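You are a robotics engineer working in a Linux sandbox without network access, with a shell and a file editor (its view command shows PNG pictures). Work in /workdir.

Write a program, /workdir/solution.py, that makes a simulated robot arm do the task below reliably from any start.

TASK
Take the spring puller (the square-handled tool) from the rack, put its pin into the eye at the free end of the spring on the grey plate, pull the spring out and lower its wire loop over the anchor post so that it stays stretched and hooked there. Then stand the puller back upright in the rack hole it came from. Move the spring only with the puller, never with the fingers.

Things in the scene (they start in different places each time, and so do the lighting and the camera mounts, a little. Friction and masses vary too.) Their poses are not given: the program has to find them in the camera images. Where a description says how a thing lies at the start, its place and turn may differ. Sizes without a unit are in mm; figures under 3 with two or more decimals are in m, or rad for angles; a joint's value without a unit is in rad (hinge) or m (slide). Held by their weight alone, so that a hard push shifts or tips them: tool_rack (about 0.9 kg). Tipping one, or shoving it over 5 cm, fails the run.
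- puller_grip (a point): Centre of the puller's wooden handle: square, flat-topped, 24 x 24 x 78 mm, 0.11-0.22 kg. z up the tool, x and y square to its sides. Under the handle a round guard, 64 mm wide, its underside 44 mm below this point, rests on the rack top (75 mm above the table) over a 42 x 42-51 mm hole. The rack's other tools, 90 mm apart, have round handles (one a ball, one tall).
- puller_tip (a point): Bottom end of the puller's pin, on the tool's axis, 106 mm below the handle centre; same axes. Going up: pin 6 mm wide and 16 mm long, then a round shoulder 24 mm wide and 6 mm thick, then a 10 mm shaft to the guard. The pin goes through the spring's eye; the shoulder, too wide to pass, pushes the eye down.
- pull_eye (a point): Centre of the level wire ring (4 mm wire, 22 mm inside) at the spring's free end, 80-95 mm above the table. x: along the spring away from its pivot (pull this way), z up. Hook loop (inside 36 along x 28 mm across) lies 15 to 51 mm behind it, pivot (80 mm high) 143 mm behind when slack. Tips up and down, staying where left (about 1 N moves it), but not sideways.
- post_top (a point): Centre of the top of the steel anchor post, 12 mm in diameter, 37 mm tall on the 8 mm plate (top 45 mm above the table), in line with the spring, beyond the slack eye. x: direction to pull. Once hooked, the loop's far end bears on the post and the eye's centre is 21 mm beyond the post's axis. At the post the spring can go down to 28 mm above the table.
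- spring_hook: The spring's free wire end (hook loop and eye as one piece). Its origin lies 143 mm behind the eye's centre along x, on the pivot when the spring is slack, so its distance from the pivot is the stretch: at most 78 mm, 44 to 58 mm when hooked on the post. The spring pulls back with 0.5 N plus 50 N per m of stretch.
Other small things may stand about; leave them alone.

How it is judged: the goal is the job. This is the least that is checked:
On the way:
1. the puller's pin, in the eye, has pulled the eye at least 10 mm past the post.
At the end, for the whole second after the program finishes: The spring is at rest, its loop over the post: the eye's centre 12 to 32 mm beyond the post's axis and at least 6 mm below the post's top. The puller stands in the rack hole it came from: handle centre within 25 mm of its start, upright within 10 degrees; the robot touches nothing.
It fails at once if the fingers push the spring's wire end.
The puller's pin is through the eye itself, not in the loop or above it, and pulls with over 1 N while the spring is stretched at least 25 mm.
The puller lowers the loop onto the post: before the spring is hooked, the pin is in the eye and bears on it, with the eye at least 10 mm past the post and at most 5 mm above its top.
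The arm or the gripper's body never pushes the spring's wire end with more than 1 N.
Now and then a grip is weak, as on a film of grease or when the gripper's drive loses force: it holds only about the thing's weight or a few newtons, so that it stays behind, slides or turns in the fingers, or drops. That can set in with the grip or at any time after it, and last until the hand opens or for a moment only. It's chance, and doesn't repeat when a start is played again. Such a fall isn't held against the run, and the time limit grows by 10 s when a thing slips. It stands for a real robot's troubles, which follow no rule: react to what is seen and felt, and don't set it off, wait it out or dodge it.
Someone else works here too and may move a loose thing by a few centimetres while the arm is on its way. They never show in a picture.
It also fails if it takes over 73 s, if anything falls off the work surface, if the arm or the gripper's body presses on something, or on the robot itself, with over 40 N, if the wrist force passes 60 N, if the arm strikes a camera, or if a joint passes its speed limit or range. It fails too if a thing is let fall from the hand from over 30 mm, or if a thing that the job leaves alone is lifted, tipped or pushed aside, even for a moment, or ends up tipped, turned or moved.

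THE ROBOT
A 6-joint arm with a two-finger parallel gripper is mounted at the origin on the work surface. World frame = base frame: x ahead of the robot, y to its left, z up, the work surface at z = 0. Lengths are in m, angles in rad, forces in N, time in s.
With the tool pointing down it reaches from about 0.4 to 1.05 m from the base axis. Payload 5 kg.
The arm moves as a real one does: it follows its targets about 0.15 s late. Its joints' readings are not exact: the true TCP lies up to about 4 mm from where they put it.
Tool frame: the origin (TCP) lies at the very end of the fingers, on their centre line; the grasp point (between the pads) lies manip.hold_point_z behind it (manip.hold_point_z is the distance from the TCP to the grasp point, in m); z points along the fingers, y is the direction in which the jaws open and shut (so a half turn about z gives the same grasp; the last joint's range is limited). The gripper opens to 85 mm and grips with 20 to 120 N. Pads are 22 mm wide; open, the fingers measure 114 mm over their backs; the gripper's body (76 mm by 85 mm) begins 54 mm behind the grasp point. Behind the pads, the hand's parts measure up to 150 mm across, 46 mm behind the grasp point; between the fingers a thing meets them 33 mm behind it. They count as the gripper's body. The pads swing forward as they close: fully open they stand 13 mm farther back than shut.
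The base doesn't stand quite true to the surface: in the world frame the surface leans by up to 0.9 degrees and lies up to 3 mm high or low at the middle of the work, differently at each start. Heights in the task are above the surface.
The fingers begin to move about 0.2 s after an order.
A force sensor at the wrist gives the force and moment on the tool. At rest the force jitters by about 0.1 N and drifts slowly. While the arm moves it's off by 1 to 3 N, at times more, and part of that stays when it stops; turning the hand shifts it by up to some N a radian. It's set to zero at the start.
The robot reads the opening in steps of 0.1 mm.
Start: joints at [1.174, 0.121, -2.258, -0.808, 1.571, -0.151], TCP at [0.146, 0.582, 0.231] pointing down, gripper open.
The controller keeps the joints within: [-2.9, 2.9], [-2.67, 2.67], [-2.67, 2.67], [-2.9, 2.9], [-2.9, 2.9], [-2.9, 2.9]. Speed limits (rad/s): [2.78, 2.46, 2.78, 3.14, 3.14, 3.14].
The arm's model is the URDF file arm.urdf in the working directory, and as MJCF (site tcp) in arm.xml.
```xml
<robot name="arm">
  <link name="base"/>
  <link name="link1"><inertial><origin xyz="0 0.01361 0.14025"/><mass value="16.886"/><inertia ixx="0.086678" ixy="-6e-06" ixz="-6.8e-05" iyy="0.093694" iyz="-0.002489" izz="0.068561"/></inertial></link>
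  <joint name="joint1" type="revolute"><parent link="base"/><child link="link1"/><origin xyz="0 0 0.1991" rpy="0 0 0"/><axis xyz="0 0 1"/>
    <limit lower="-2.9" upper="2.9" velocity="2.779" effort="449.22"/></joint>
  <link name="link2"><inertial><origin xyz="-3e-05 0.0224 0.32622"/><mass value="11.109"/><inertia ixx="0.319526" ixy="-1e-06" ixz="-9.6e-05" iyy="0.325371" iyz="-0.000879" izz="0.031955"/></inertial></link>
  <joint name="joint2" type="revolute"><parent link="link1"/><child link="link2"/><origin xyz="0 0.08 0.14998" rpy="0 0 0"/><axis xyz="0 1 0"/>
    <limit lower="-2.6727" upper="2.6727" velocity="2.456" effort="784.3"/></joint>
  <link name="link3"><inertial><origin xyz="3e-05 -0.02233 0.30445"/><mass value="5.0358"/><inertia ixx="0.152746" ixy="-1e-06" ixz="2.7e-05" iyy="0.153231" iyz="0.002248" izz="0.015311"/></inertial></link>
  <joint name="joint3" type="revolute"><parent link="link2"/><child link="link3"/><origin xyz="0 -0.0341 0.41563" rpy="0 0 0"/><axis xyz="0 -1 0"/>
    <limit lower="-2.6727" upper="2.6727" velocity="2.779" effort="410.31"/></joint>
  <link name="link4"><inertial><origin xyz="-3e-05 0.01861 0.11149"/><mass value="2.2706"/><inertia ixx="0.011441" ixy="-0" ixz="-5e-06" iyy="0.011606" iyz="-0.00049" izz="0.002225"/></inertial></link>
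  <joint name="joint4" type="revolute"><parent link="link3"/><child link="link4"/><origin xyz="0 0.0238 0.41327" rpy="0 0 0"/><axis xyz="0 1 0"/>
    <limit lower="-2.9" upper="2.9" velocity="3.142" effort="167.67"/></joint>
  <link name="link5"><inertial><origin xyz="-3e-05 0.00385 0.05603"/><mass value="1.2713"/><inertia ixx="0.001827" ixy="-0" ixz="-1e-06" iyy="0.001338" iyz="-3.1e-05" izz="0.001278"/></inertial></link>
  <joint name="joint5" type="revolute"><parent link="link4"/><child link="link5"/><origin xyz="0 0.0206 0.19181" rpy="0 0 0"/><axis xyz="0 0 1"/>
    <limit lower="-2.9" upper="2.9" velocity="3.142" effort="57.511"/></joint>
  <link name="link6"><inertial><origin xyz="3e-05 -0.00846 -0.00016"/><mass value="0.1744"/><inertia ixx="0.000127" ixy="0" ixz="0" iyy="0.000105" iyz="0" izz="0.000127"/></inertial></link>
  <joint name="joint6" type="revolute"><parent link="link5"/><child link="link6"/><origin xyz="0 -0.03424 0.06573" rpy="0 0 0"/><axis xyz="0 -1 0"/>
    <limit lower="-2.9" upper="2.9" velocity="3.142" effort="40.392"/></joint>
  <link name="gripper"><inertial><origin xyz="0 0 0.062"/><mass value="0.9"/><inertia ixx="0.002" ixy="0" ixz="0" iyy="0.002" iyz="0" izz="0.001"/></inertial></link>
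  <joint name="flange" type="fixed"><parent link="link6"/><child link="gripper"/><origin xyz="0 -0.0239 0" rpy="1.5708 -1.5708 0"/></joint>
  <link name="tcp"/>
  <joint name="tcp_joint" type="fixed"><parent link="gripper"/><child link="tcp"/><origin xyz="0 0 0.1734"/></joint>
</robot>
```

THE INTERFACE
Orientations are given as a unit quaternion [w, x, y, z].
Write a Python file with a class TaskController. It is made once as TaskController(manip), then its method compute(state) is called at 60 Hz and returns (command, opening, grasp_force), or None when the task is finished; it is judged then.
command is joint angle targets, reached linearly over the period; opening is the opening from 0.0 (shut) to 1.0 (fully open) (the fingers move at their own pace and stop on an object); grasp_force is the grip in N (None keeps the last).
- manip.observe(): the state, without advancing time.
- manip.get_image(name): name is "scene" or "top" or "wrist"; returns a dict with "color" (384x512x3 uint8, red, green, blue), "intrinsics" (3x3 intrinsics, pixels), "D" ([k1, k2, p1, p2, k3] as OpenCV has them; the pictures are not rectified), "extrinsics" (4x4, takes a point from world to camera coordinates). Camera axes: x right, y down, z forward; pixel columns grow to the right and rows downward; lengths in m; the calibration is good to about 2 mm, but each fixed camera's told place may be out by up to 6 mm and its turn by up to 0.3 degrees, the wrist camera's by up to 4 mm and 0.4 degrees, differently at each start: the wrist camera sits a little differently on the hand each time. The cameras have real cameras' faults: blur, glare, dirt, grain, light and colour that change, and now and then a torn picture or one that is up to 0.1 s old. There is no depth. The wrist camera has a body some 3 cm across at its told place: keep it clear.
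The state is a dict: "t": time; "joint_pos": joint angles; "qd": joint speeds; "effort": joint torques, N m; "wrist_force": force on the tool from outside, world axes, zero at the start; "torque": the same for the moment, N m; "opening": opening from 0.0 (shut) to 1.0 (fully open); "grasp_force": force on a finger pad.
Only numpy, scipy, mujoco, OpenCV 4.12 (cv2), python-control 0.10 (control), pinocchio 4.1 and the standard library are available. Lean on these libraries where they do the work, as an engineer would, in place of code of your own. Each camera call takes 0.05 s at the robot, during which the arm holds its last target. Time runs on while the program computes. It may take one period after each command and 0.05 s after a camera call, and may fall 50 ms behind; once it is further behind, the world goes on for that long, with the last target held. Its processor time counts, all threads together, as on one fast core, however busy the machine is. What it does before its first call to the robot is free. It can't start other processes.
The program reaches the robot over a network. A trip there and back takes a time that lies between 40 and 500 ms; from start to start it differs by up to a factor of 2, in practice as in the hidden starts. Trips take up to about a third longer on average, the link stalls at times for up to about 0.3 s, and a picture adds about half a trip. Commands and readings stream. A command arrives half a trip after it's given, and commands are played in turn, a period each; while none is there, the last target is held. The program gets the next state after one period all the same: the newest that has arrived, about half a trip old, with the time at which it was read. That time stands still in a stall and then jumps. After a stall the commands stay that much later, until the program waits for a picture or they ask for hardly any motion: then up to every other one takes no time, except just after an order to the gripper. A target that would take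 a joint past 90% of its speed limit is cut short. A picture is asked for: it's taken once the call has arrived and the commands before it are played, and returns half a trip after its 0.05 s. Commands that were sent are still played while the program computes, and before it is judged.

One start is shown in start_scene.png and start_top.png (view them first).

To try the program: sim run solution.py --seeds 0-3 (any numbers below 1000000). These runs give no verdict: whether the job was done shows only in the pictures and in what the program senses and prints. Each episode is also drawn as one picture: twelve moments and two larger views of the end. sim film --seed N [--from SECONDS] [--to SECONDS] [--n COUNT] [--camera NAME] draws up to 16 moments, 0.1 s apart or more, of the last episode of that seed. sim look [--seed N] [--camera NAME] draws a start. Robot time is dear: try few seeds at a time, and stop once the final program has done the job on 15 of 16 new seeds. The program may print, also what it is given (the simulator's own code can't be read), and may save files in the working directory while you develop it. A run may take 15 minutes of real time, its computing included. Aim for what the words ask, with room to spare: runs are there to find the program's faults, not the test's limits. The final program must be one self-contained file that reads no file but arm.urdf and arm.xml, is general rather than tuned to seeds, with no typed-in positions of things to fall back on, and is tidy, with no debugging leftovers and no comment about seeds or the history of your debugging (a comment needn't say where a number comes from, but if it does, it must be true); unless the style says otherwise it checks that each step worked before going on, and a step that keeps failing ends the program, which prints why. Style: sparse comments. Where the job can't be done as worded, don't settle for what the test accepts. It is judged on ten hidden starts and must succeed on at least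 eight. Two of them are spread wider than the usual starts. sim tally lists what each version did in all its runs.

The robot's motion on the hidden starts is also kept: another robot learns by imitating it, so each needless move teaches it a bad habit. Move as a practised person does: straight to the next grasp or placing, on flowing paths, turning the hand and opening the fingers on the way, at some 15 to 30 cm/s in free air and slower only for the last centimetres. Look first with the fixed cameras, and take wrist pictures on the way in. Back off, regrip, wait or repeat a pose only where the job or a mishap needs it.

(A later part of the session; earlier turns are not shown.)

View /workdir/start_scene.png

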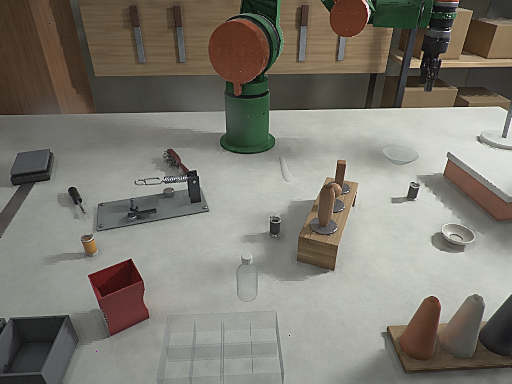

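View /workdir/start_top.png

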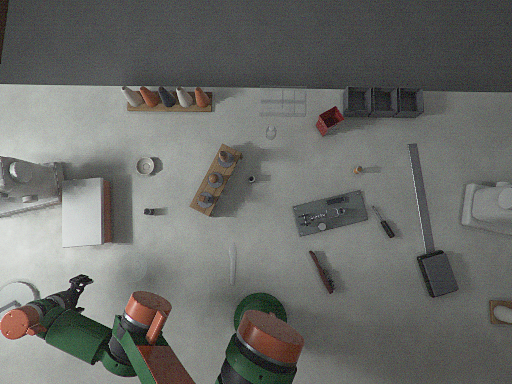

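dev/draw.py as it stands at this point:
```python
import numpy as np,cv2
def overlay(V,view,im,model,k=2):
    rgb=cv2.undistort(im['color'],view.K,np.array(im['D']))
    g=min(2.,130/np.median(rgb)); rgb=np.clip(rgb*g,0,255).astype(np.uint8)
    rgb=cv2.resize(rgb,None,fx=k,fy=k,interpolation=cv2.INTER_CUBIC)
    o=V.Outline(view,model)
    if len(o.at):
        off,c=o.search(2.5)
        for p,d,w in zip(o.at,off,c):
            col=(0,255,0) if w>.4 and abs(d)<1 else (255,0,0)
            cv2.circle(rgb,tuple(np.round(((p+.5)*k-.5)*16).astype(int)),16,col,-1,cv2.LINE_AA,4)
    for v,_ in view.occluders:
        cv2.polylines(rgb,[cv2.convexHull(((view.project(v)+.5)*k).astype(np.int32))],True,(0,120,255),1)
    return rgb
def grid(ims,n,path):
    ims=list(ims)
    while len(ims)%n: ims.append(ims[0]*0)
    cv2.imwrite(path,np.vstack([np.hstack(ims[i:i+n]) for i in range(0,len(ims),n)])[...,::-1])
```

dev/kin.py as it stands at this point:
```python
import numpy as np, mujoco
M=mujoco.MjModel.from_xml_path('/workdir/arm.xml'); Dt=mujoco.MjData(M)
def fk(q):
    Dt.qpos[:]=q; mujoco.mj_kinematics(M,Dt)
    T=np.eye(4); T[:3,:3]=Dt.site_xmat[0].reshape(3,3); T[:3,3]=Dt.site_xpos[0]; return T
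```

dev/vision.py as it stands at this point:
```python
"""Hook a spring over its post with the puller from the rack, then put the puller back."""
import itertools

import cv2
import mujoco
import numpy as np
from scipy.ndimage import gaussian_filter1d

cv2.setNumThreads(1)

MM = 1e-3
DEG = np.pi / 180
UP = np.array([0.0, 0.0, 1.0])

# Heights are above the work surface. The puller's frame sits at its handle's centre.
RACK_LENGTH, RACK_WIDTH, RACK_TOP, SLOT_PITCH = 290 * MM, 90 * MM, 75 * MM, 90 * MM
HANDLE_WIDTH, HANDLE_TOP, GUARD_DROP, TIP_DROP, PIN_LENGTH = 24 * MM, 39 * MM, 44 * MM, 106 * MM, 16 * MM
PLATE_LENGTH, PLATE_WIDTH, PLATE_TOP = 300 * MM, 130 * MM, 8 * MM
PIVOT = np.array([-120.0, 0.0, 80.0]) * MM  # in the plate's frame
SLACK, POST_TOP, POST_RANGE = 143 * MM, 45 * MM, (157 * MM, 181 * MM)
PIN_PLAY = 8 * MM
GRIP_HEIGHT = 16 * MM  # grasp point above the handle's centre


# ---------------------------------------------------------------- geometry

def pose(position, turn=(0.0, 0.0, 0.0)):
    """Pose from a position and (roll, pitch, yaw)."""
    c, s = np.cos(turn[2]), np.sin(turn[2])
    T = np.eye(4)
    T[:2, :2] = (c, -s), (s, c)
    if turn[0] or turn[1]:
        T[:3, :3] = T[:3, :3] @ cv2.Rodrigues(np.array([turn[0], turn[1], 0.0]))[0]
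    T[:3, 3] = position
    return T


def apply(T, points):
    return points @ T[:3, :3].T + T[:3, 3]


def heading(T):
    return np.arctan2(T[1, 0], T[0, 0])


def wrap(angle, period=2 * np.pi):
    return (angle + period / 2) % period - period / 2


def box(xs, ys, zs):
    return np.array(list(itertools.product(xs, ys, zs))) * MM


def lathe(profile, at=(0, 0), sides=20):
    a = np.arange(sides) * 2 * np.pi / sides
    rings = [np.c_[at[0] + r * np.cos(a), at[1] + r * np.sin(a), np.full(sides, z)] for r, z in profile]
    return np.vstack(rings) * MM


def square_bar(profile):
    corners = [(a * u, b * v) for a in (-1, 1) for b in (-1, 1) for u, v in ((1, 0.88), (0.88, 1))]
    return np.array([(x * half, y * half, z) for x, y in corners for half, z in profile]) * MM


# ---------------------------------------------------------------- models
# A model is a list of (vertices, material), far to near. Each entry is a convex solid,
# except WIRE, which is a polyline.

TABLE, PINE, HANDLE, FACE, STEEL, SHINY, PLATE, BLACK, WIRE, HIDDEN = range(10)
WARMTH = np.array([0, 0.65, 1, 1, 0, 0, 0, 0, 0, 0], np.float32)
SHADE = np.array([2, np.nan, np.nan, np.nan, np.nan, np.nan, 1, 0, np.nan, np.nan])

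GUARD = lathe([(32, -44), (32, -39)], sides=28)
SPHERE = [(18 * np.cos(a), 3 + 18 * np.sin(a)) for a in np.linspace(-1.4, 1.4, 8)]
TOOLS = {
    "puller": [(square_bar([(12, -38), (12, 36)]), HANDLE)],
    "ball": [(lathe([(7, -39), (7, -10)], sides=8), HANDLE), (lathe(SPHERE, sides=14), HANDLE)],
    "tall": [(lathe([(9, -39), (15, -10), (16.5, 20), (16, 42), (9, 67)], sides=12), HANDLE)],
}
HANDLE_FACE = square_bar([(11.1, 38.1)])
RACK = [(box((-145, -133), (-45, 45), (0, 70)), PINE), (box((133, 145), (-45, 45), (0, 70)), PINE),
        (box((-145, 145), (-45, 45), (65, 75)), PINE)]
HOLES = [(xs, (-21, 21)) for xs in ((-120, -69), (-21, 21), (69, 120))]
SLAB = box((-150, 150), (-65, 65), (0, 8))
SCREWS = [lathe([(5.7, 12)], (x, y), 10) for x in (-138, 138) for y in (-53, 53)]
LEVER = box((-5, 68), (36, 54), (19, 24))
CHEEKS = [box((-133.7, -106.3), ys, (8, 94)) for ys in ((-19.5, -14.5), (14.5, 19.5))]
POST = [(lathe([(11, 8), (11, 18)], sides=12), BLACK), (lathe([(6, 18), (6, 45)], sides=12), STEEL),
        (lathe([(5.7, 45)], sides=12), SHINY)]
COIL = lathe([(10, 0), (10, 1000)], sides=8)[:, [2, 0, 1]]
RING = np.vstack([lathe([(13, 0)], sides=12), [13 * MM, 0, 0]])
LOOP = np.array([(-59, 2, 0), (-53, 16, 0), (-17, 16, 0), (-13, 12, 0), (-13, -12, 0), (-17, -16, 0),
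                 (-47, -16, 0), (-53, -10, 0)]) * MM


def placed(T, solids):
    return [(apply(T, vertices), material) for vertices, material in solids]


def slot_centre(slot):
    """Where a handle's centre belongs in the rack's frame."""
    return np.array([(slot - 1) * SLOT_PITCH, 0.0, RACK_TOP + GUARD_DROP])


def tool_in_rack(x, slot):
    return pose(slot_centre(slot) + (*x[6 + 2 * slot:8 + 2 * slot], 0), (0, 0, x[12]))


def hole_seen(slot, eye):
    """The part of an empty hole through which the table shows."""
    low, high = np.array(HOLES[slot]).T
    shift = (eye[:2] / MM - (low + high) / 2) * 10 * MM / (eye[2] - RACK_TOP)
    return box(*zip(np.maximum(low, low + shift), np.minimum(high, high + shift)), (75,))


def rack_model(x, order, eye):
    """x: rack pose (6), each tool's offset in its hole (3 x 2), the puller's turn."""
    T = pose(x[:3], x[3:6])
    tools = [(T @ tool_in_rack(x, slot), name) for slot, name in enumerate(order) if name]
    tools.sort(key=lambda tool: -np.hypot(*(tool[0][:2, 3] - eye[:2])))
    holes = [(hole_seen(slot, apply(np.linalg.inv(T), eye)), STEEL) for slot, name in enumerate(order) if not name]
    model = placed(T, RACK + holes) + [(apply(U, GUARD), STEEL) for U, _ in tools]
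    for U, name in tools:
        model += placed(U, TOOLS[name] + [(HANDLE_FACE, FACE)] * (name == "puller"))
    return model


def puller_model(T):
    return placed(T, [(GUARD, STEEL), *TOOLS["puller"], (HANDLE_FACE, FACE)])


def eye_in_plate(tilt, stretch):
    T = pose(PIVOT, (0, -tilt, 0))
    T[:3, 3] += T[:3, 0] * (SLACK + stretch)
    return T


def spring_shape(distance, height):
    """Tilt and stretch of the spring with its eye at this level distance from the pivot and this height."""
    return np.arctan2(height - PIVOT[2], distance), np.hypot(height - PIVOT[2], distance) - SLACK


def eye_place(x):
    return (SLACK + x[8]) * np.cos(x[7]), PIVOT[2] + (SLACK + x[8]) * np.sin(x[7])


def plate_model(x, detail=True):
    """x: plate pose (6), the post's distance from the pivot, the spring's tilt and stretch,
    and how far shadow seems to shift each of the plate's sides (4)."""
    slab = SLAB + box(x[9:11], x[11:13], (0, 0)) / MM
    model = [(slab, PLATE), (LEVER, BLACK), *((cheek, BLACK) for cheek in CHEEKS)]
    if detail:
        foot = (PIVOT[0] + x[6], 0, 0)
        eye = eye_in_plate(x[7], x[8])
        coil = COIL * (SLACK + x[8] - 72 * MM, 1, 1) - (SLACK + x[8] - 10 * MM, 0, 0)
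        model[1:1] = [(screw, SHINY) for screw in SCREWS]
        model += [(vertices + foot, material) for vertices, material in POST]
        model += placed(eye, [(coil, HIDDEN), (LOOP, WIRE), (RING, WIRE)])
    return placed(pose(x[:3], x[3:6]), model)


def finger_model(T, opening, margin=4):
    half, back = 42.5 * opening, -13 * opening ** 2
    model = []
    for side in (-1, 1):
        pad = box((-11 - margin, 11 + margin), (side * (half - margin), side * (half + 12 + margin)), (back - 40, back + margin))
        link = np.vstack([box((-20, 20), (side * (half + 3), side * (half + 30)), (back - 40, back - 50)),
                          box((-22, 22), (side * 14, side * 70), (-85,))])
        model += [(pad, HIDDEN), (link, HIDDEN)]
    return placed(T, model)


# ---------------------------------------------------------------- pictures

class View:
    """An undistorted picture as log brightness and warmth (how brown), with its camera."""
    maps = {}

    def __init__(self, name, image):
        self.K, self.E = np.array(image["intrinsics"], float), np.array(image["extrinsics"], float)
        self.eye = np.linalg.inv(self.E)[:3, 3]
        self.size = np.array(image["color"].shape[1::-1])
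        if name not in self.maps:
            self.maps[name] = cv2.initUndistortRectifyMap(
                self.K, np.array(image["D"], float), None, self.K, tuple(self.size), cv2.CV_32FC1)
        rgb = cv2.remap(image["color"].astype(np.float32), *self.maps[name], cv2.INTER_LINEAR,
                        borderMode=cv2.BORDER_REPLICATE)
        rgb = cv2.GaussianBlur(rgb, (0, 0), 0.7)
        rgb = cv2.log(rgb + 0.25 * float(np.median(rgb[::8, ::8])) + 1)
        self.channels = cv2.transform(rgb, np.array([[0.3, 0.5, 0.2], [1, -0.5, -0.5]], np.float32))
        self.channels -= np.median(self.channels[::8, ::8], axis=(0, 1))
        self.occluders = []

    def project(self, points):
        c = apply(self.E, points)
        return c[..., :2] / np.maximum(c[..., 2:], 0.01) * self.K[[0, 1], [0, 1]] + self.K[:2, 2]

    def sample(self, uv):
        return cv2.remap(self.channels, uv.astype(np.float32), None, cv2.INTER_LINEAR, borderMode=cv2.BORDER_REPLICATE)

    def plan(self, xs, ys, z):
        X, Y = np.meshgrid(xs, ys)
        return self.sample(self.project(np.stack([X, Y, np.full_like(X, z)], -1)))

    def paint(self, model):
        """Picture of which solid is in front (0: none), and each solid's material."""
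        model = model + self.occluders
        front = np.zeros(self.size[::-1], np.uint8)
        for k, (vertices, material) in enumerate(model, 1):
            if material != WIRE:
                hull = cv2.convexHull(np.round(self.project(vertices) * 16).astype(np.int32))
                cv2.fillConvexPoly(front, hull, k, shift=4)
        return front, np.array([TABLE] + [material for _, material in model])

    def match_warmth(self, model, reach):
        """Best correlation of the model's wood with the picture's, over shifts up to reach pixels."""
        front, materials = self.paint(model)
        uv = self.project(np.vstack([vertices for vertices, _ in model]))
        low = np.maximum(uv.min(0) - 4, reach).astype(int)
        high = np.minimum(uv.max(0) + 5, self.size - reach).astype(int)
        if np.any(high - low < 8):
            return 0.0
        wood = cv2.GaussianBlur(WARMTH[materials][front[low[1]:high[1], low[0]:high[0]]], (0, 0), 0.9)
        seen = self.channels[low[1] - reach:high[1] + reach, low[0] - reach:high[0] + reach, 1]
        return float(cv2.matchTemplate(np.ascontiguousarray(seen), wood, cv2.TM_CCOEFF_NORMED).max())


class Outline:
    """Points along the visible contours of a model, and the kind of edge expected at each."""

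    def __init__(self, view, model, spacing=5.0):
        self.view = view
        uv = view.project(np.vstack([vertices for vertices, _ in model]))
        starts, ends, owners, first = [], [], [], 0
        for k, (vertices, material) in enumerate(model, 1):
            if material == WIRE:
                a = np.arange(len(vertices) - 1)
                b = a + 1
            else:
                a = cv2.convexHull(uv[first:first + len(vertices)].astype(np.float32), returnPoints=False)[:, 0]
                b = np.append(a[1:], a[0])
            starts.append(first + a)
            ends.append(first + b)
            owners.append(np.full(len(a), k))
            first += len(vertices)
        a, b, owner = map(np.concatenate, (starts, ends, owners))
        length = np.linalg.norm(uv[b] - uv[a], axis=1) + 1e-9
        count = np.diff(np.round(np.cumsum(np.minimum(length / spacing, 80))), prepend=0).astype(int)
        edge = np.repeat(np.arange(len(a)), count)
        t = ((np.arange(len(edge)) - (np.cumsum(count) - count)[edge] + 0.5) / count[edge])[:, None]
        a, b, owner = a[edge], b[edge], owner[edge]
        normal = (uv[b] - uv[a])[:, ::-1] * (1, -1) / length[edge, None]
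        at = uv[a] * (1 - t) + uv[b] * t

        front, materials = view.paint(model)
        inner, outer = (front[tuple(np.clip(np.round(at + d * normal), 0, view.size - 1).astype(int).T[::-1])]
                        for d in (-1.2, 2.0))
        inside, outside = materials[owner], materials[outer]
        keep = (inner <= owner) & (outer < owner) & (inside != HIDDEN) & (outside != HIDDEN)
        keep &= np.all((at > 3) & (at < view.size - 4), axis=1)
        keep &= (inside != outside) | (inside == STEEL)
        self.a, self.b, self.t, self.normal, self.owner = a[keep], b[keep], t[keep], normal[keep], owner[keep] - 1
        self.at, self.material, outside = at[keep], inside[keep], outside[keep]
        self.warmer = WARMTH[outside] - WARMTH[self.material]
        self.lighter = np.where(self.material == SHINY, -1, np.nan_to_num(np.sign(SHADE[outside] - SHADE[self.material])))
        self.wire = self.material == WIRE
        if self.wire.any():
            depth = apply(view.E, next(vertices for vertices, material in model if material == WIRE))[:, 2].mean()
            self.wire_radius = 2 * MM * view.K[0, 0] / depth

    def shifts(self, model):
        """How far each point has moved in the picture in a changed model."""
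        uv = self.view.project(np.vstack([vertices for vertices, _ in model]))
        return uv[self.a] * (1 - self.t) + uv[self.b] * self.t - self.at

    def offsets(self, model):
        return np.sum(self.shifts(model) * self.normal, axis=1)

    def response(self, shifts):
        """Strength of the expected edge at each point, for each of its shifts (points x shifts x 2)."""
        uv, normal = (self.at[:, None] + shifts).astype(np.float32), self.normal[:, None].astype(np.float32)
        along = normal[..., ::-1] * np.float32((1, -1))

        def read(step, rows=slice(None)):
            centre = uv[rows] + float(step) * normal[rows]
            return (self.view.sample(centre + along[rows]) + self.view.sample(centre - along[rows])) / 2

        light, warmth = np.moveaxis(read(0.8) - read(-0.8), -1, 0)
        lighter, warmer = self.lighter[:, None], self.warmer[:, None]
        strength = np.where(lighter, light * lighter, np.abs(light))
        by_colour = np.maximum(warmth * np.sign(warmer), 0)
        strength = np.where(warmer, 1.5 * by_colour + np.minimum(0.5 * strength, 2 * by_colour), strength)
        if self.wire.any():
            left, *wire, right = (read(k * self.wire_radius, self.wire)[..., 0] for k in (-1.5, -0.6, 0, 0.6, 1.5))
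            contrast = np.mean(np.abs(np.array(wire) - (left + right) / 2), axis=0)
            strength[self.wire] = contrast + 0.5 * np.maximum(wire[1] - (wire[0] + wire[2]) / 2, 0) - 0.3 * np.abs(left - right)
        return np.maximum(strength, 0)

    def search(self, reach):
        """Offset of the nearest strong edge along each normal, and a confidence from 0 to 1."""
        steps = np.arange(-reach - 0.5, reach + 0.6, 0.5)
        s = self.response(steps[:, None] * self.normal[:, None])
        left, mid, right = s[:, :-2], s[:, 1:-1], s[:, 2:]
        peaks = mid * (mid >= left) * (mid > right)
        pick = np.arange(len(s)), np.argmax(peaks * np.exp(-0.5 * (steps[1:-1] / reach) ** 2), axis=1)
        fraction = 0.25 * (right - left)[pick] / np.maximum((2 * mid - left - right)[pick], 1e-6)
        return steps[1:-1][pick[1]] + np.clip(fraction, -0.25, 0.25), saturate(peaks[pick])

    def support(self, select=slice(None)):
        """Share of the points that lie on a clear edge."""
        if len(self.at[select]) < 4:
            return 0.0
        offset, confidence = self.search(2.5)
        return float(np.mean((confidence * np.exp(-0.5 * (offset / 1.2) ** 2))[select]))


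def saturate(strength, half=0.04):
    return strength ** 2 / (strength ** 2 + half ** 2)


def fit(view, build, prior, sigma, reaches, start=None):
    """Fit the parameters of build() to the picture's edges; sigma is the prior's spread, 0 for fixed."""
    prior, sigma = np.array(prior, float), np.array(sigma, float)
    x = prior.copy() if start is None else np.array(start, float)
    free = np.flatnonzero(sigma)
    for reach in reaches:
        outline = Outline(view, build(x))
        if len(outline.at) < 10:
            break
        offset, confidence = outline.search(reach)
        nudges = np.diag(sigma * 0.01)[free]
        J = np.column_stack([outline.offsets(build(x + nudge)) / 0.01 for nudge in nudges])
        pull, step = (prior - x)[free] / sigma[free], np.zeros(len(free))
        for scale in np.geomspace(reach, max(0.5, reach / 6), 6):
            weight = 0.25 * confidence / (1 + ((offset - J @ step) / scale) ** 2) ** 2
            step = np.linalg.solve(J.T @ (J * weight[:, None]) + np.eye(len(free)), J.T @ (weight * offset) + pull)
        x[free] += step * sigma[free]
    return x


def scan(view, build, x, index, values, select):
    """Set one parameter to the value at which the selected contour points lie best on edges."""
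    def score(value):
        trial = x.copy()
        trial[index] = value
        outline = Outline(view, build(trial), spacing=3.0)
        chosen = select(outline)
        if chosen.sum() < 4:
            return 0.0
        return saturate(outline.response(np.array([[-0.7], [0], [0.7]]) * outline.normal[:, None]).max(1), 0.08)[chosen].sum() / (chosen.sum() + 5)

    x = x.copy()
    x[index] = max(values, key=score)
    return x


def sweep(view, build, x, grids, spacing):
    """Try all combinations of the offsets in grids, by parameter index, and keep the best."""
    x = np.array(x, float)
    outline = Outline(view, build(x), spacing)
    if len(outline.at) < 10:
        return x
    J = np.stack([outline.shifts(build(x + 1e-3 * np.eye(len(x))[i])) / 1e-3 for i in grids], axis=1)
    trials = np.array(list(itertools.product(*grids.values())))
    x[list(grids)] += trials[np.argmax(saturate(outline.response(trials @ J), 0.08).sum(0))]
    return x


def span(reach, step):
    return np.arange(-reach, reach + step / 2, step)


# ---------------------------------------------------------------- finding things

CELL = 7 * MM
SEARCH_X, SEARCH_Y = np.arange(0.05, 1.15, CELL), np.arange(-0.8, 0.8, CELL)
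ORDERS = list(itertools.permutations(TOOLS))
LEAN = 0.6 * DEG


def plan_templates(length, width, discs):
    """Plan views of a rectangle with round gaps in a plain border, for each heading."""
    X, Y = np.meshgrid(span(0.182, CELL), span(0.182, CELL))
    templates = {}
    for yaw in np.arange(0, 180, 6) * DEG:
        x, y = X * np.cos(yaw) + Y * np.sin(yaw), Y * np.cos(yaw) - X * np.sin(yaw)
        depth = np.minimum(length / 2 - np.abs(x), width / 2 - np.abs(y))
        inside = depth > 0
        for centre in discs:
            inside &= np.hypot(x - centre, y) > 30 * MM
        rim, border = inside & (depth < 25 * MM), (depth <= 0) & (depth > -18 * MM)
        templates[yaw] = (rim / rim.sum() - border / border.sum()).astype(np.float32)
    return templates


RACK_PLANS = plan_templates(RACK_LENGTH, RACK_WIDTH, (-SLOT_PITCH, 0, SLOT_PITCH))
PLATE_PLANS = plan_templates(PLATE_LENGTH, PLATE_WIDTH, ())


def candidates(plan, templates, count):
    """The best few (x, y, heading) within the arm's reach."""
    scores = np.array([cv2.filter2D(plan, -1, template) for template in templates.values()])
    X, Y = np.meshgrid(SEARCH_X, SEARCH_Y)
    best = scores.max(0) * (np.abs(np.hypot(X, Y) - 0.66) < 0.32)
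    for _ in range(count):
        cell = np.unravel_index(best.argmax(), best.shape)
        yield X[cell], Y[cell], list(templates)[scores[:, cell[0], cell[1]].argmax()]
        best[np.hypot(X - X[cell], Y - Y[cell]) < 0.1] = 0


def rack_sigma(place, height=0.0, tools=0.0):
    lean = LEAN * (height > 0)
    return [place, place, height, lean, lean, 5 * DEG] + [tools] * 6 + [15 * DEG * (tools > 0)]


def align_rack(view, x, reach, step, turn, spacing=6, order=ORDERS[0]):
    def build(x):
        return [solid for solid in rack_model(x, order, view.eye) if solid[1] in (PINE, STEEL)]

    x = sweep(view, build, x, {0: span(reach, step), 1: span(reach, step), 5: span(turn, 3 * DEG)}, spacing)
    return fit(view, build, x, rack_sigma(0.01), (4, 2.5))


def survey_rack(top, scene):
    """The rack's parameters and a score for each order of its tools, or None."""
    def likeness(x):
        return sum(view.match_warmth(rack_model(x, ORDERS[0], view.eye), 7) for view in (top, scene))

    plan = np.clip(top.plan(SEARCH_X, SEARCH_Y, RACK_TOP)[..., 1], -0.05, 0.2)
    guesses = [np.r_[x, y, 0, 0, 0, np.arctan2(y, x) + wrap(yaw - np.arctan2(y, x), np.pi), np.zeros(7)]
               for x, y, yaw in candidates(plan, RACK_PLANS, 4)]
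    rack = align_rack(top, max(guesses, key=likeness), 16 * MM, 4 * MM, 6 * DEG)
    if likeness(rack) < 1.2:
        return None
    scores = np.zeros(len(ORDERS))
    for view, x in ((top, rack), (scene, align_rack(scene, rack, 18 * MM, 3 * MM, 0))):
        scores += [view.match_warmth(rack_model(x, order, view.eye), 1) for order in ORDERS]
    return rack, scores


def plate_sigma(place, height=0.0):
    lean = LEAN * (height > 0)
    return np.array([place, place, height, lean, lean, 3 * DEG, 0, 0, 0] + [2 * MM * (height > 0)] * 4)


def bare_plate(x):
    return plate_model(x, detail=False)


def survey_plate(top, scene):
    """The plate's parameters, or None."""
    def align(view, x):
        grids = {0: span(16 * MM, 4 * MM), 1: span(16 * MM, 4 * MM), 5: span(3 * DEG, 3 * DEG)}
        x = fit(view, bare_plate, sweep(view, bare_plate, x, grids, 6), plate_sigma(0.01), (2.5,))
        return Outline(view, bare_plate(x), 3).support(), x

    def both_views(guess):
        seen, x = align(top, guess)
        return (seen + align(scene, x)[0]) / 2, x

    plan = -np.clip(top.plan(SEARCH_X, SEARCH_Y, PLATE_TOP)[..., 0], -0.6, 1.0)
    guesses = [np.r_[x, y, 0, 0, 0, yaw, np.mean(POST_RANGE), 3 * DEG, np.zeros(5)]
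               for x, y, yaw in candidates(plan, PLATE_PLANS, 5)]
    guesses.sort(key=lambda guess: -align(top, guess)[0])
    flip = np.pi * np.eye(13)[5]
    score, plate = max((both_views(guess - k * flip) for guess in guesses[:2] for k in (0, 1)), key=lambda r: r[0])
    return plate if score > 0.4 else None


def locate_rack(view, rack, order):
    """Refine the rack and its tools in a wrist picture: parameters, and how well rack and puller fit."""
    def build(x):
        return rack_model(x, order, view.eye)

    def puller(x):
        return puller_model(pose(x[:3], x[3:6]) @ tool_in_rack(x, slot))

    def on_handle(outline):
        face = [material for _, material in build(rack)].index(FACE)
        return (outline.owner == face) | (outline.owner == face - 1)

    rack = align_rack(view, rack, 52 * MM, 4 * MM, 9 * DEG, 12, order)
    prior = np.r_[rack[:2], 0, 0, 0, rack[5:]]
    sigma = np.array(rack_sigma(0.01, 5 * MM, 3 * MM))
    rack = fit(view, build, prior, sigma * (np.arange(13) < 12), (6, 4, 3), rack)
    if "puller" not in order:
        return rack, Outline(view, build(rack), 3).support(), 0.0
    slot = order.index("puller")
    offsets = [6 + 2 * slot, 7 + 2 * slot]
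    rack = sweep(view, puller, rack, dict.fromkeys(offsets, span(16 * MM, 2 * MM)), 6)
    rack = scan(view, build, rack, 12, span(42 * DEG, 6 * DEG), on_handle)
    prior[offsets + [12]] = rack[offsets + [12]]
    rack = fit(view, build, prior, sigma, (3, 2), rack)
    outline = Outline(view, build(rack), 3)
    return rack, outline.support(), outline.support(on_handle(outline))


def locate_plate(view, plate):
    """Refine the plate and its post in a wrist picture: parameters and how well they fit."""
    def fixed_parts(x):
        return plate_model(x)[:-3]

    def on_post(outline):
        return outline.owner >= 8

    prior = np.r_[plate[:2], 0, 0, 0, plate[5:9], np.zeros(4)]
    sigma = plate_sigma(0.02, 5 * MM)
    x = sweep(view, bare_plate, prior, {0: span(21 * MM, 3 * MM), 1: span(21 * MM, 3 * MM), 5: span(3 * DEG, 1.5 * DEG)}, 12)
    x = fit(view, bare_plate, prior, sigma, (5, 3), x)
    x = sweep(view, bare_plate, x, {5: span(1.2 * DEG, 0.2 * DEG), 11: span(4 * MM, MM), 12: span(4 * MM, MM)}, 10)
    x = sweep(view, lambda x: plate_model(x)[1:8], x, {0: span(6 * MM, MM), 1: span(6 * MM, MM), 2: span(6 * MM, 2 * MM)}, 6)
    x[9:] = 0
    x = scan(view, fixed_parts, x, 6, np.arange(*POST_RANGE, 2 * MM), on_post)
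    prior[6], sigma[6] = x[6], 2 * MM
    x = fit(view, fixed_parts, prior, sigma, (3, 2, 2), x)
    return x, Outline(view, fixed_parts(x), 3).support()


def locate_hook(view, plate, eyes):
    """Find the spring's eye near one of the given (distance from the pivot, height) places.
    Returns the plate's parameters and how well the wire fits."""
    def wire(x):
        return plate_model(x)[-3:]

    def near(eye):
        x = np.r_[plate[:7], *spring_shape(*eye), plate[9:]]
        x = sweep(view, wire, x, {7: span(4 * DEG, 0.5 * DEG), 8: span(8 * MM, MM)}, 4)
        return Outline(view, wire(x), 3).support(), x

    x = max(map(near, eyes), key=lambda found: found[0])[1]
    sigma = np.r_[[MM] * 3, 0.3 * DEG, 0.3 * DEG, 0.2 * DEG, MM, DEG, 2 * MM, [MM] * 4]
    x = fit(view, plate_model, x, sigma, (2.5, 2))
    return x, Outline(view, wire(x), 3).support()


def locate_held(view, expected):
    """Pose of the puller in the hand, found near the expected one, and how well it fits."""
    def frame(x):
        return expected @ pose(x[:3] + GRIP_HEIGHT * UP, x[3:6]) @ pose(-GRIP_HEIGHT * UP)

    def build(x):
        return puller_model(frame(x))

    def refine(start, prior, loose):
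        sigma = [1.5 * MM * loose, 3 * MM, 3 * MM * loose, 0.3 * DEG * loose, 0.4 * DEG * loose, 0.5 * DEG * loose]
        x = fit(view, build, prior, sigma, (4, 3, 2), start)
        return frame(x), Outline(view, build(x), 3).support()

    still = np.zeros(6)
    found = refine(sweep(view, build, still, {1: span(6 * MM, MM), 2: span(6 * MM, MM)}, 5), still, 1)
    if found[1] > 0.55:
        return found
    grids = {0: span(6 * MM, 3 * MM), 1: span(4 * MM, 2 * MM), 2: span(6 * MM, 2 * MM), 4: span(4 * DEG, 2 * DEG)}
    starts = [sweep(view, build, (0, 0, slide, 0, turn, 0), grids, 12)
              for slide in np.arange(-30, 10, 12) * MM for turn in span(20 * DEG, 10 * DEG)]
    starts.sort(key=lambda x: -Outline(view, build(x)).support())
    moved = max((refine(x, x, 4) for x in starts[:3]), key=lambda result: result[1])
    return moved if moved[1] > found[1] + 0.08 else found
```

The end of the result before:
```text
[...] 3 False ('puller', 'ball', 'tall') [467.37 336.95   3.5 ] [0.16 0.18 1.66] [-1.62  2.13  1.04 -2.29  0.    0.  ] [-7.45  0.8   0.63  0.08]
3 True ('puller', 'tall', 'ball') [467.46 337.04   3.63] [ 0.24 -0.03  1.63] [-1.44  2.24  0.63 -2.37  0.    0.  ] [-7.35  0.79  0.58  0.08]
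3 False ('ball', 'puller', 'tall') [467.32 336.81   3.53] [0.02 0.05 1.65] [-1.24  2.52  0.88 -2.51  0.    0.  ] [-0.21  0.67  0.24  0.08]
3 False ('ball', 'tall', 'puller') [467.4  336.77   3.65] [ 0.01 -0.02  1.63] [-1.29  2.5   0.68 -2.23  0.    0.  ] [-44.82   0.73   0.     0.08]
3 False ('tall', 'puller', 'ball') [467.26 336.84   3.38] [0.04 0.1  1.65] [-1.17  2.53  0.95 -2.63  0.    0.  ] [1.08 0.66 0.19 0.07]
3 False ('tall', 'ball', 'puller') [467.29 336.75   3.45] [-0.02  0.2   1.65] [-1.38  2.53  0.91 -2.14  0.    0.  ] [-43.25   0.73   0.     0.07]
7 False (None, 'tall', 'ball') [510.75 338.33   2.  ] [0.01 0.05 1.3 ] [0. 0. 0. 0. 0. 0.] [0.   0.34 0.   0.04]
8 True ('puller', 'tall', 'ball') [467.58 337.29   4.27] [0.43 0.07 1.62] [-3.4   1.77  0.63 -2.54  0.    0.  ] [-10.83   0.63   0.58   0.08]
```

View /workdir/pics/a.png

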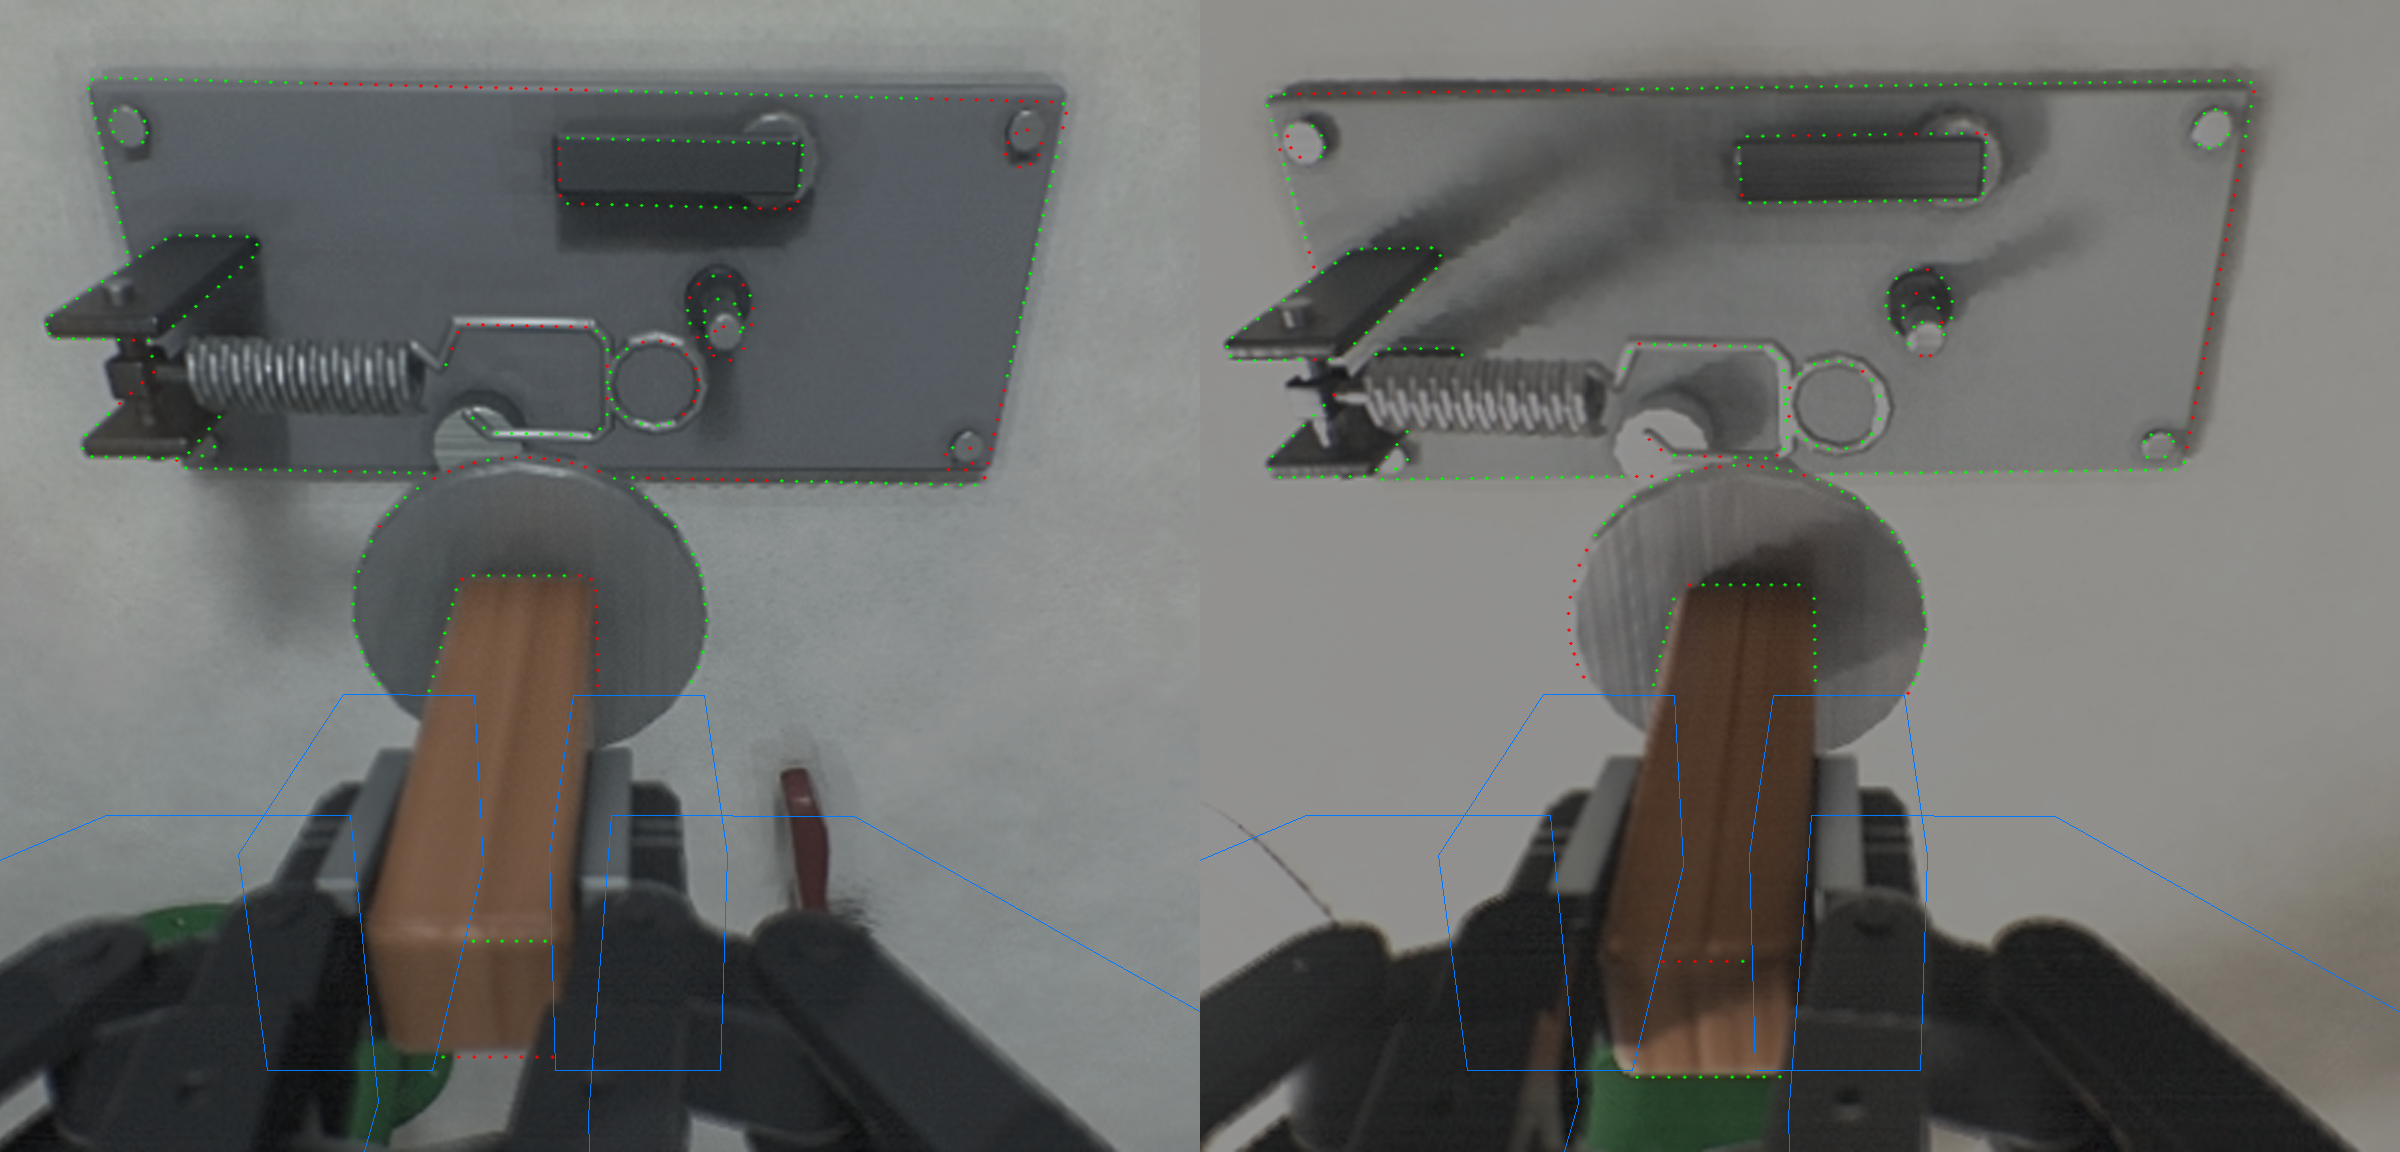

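```bash
cd /workdir; cat > dev/j.py <<'E'
import pickle,glob,numpy as np,cv2,sys,time
sys.path.insert(0,'dev'); import vision as V; from vision import *; from draw import *; from kin import fk
np.set_printoptions(precision=2,suppress=True,linewidth=220)
f=sorted(glob.glob('data/r_*'))[0]
d=pickle.load(open(f,'rb')); P=d['pics']; mount=np.linalg.inv(fk(P[0][4]))@np.linalg.inv(P[0][2]['extrinsics'])
top,sc=View('top',P[1][2]),View('scene',P[2][2]); p=survey_plate(top,sc)
for n in ('sweep','fit','scan'):
    def w(*a,g=getattr(V,n),n=n,**k):
        x=g(*a,**k); print(n,x[:3]*1e3,x[3:6]/DEG,x[6:]*1e3,Outline(v,plate_model(x)[:-3],3).support()); return x
    setattr(V,n,w)
v=View('wrist',P[4][2]); tcp=np.linalg.inv(mount@v.E); v.occluders=finger_model(tcp,.27)+[(a,HIDDEN) for a,_ in puller_model(tcp@d['notes'][1][2][1])]
x,_=locate_plate(v,p)
x[5]=-72.4*DEG; x[0]+=.002
V.fit(v,lambda x:plate_model(x)[:-3],x,plate_sigma(.02,.005),(3,2,2))
E
python dev/j.py
```

View /workdir/pics/a2.png

```text
sweep [449.97 -51.13   0.  ] [  0.     0.   -73.47] [169.    52.36   0.     0.     0.     0.     0.  ] 0.4921615299851306
fit [448.82 -51.24   0.05] [ -0.23  -0.18 -73.45] [169.    52.36   0.     0.14   0.31  -0.54  -0.06] 0.6175444365416561
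sweep [448.82 -51.24   0.05] [ -0.23  -0.18 -73.45] [169.    52.36   0.     0.14   0.31  -1.54  -0.06] 0.6088425197827807
sweep [448.82 -51.24   0.05] [ -0.23  -0.18 -73.45] [169.    52.36   0.     0.14   0.31  -1.54  -0.06] 0.6088425197827807
scan [448.82 -51.24   0.05] [ -0.23  -0.18 -73.45] [167.    52.36   0.     0.     0.     0.     0.  ] 0.6216949955936807
fit [448.89 -51.15   0.31] [ -0.19  -0.15 -73.46] [167.29  52.36   0.     0.34   0.25  -0.47  -0.06] 0.6332464006302638
fit [451.37 -50.96   0.66] [ -0.31  -0.16 -72.4 ] [167.29  52.36   0.     0.65  -0.07  -0.63  -0.05] 0.6543569817233206
```

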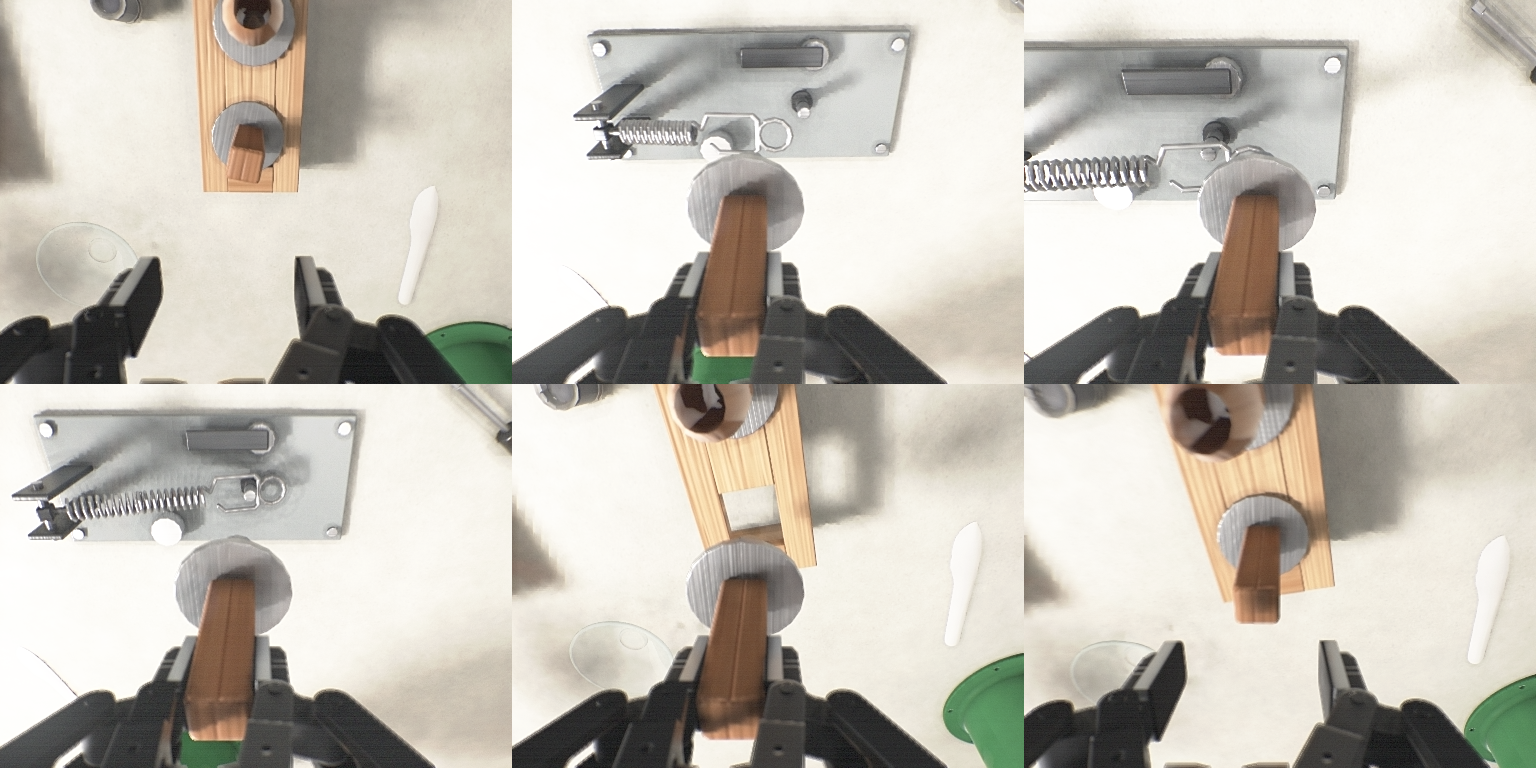

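```bash
cd /workdir; python - <<'E'
s=open('dev/vision.py').read()
s=s.replace("SHADE = np","TRUST = np.array([0, 1, 1, 1, 1, 3, 0.4, 0.8, 1, 0])  # shadows mislead most along the plate and the black parts\nSHADE = np")
a=s.index('def sweep'); b=s.index('def span')
s=s[:a]+'''def sweep(view, build, x, grids, spacing=4.0):
    """Try all combinations of the offsets in grids, by parameter index, and keep the best.
    Neighbouring contour points are pooled into patches that shift as one."""
    x = np.array(x, float)
    outline = Outline(view, build(x), spacing)
    if len(outline.at) < 10:
        return x
    J = np.stack([outline.shifts(build(x + 1e-3 * np.eye(len(x))[i])) / 1e-3 for i in grids], axis=1)
    patch = np.unique(np.c_[outline.owner, outline.at // 64], axis=0, return_inverse=True)[1].ravel()
    members = np.arange(patch.max() + 1)[:, None] == patch
    trials = np.stack(np.meshgrid(*grids.values()), -1).reshape(-1, len(grids)).astype(np.float32)
    shifts = trials @ np.tensordot(members / members.sum(1, keepdims=True), J, 1).astype(np.float32)
    reach = np.abs(shifts).max() + 1
    steps = np.linspace(-reach, reach, min(int(2 * reach) + 1, 33))
    strength = saturate(outline.response(np.stack(np.meshgrid(steps, steps), -1).reshape(-1, 2)), 0.08)
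    maps = ((members * TRUST[outline.material]) @ strength).astype(np.float32).reshape(-1, len(steps), len(steps))
    cells = ((shifts + reach) / np.float32(steps[1] - steps[0])).astype(np.float32)
    score = sum(cv2.remap(scores, at[None], None, cv2.INTER_LINEAR)[0] for scores, at in zip(maps, cells))
    x[list(grids)] += trials[np.argmax(score)]
    return x


'''+s[b:]
s=s.replace("weight = 0.25 * confidence /","weight = 0.25 * TRUST[outline.material] * confidence /")
s=s.replace("return float(np.mean((confidence * np.exp(-0.5 * (offset / 1.2) ** 2))[select]))","return np.average((confidence * np.exp(-0.5 * (offset / 1.2) ** 2))[select], weights=TRUST[self.material[select]])")
a=s.index('    low, high = np.array(HOLES'); b=s.index('def rack_model')
s=s[:a]+'''    low, high = hole = np.array(HOLES[slot]).T
    for depth, gap in ((10, hole), (75, np.array([(-133, -999), (133, 999)]))):
        seen = gap + (eye[:2] / MM - hole.mean(0)) * depth * MM / (eye[2] - RACK_TOP)
        low, high = np.maximum(low, seen[0]), np.minimum(high, seen[1])
    return box(*zip(low, high), (75,))


'''+s[b:]
a=s.index('    x = sweep(view, bare_plate, x, {5: span(1.2'); b=s.index('    x = scan(view, fixed_parts')
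s=s[:a]+'''    x[9:] = 0
    grids = {0: span(7 * MM, MM), 1: span(7 * MM, MM), 2: span(8 * MM, 2 * MM), 5: span(1.5 * DEG, 0.25 * DEG)}
    x = sweep(view, lambda x: plate_model(x)[:8], x, grids, 3)
'''+s[b:]
s=s.replace('''    return fit(view, build, x, rack_sigma(0.01), (4, 2.5))''','''    x = fit(view, build, x, rack_sigma(0.01), (4, 2.5))
    return x, Outline(view, build(x)).support()''')
s=s.replace("def align_rack(view, x, reach, step, turn, spacing=6, order=ORDERS[0]):","def align_rack(view, x, order, reach, turn):")
s=s.replace("{0: span(reach, step), 1: span(reach, step), 5: span(turn, 3 * DEG)}, spacing)","{0: span(reach, 2 * MM), 1: span(reach, 2 * MM), 5: span(turn, 1.5 * DEG)}, 6)")
s=s.replace("max(guesses, key=likeness), 16 * MM, 4 * MM, 6 * DEG)","max(guesses, key=likeness), ORDERS[0], 16 * MM, 6 * DEG)[0]").replace("align_rack(scene, rack, 18 * MM, 3 * MM, 0))","align_rack(scene, rack, ORDERS[0], 18 * MM, 0)[0])")
s=s.replace('''    rack = align_rack(view, rack, 52 * MM, 4 * MM, 9 * DEG, 12, order)
''','''    found = [align_rack(view, rack, order, 18 * MM, 3 * DEG)]
    if found[0][1] < 0.6:
        for shift in itertools.product((-35 * MM, 0, 35 * MM), repeat=2):
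            found.append(align_rack(view, rack + np.r_[shift, np.zeros(11)], order, 22 * MM, 12 * DEG))
    rack = max(found, key=lambda result: result[1])[0]
''')
open('dev/vision.py','w').write(s)
E
python dev/i.py; python dev/j.py
```

```text
[31.26 -2.08 99.19] [451.83 -51.13   1.14] [ -0.33  -0.05 -72.37] [165.3  143.8   86.74] [0.64 0.7  0.83 0.02 0.14]
[ 30.25  -2.55 101.31] [452.04 -51.58   1.04] [ -0.16  -0.04 -72.37] [165.05 196.26  58.67] [0.61 0.67 0.82 0.02 0.1 ]
[31.27 -2.02 98.94] [451.81 -51.12   1.23] [ -0.45  -0.09 -72.39] [165.74 185.99  27.67] [0.59 0.68 0.82 0.02 0.14]
3 False ('puller', 'ball', 'tall') [411.17 314.93   0.8 ] [-0.06  0.07 22.6 ] [-0.92 -2.62 -0.13  1.16  1.45  2.32] [-35.26   0.67   0.22   0.3 ]
3 False ('puller', 'tall', 'ball') [411.2  314.9    0.87] [-0.08  0.28 22.61] [-1.04 -2.66 -0.45  1.1   1.61  2.76] [-37.28   0.66   0.21   0.29]
3 True ('ball', 'puller', 'tall') [411.01 315.01   0.74] [ 0.09  0.06 22.64] [-0.39 -2.6  -0.11  1.29  1.65  2.47] [-16.33   0.8    0.71   0.32]
3 False ('ball', 'tall', 'puller') [410.75 314.84   0.41] [ 0.05  0.16 22.6 ] [ 0.03 -2.65  0.07  1.14  1.98  2.97] [6.46 0.71 0.35 0.31]
3 False ('tall', 'puller', 'ball') [410.94 314.95   0.69] [ 0.07  0.37 22.62] [-1.11 -2.34 -0.31  1.12  1.76  2.89] [-15.52   0.76   0.7    0.28]
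3 False ('tall', 'ball', 'puller') [410.64 314.78   0.58] [ 0.03  0.12 22.59] [-0.83 -2.06  0.26  1.12  2.17  2.79] [31.6   0.67  0.33  0.26]
7 False ('ball', None, 'tall') [413.53 316.03   1.43] [ 0.04 -0.   22.57] [-1.47 -1.89  0.    0.    0.2   1.97] [0.   0.74 0.   0.23]
8 True ('ball', 'puller', 'tall') [412.61 315.7    1.14] [ 0.06  0.08 22.51] [-0.51 -1.72 -2.06  3.93  1.07  1.63] [-17.13   0.69   0.62   0.32]
[30.49  0.92 96.86] [ 435.54 -219.95    1.78] [   0.16    0.25 -109.81] [170.6  142.37  94.67] [0.68 0.71 0.73 0.02 0.11]
[30.74  0.85 97.79] [ 436.02 -221.04    2.46] [   0.1     0.01 -109.75] [170.47 201.19  62.06] [0.67 0.61 0.84 0.02 0.09]
[30.59  0.98 96.76] [ 435.84 -220.09    2.46] [   0.12    0.35 -109.81] [170.64 190.69  30.03] [0.7  0.64 0.67 0.02 0.12]
3 False ('puller', 'ball', 'tall') [467.41 336.96   3.6 ] [0.15 0.17 1.66] [-1.59  2.29  0.86 -2.29  0.    0.  ] [-7.46  0.8   0.63  0.21]
3 True ('puller', 'tall', 'ball') [467.46 337.08   3.61] [ 0.27 -0.04  1.63] [-1.47  2.22  0.61 -2.37  0.    0.  ] [-7.65  0.79  0.6   0.21]
3 False ('ball', 'puller', 'tall') [467.33 336.81   3.56] [0.01 0.04 1.66] [-1.24  2.5   0.85 -2.47  0.    0.  ] [-0.54  0.67  0.24  0.21]
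3 False ('ball', 'tall', 'puller') [467.39 336.75   3.64] [-0.01 -0.01  1.63] [-1.29  2.49  0.63 -2.22  0.    0.  ] [-44.7    0.73   0.     0.2 ]
3 False ('tall', 'puller', 'ball') [467.26 336.78   3.36] [-0.01  0.07  1.64] [-1.18  2.51  0.98 -2.62  0.    0.  ] [-0.04  0.66  0.21  0.21]
3 False ('tall', 'ball', 'puller') [467.34 336.64   3.52] [-0.11  0.16  1.65] [-1.36  2.55  0.88 -2.01  0.    0.  ] [-41.97   0.73   0.     0.2 ]
7 False (None, 'tall', 'ball') [467.91 336.9    3.72] [ 0.05 -0.16  1.37] [ 0.    0.    0.35 -1.21  0.    0.  ] [0.   0.62 0.   0.16]
8 True ('puller', 'tall', 'ball') [466.99 337.26   4.04] [ 0.37 -0.05  1.62] [-2.84  1.69 -1.04 -1.19  0.    0.  ] [-10.79   0.58   0.58   0.21]
sweep [449.73 -51.42   0.  ] [  0.     0.   -73.52] [169.    52.36   0.     0.     0.     0.     0.  ] 0.4507959603109202
fit [448.82 -51.19   0.01] [ -0.18  -0.13 -73.49] [169.    52.36   0.     0.17   0.24  -0.48  -0.03] 0.5203882197419913
sweep [451.82 -51.19   2.01] [ -0.18  -0.13 -72.49] [169.    52.36   0.     0.     0.     0.     0.  ] 0.5885878733112907
scan [451.82 -51.19   2.01] [ -0.18  -0.13 -72.49] [165.    52.36   0.     0.     0.     0.     0.  ] 0.6664426622251904
fit [451.79 -51.14   1.06] [ -0.26  -0.05 -72.39] [165.26  52.36   0.     0.56  -0.38  -0.55  -0.31] 0.6991494274023052
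fit [451.89 -51.21   1.36] [ -0.35  -0.08 -72.35] [165.26  52.36   0.     0.71  -0.63  -0.73   2.59] 0.699098958112826
```

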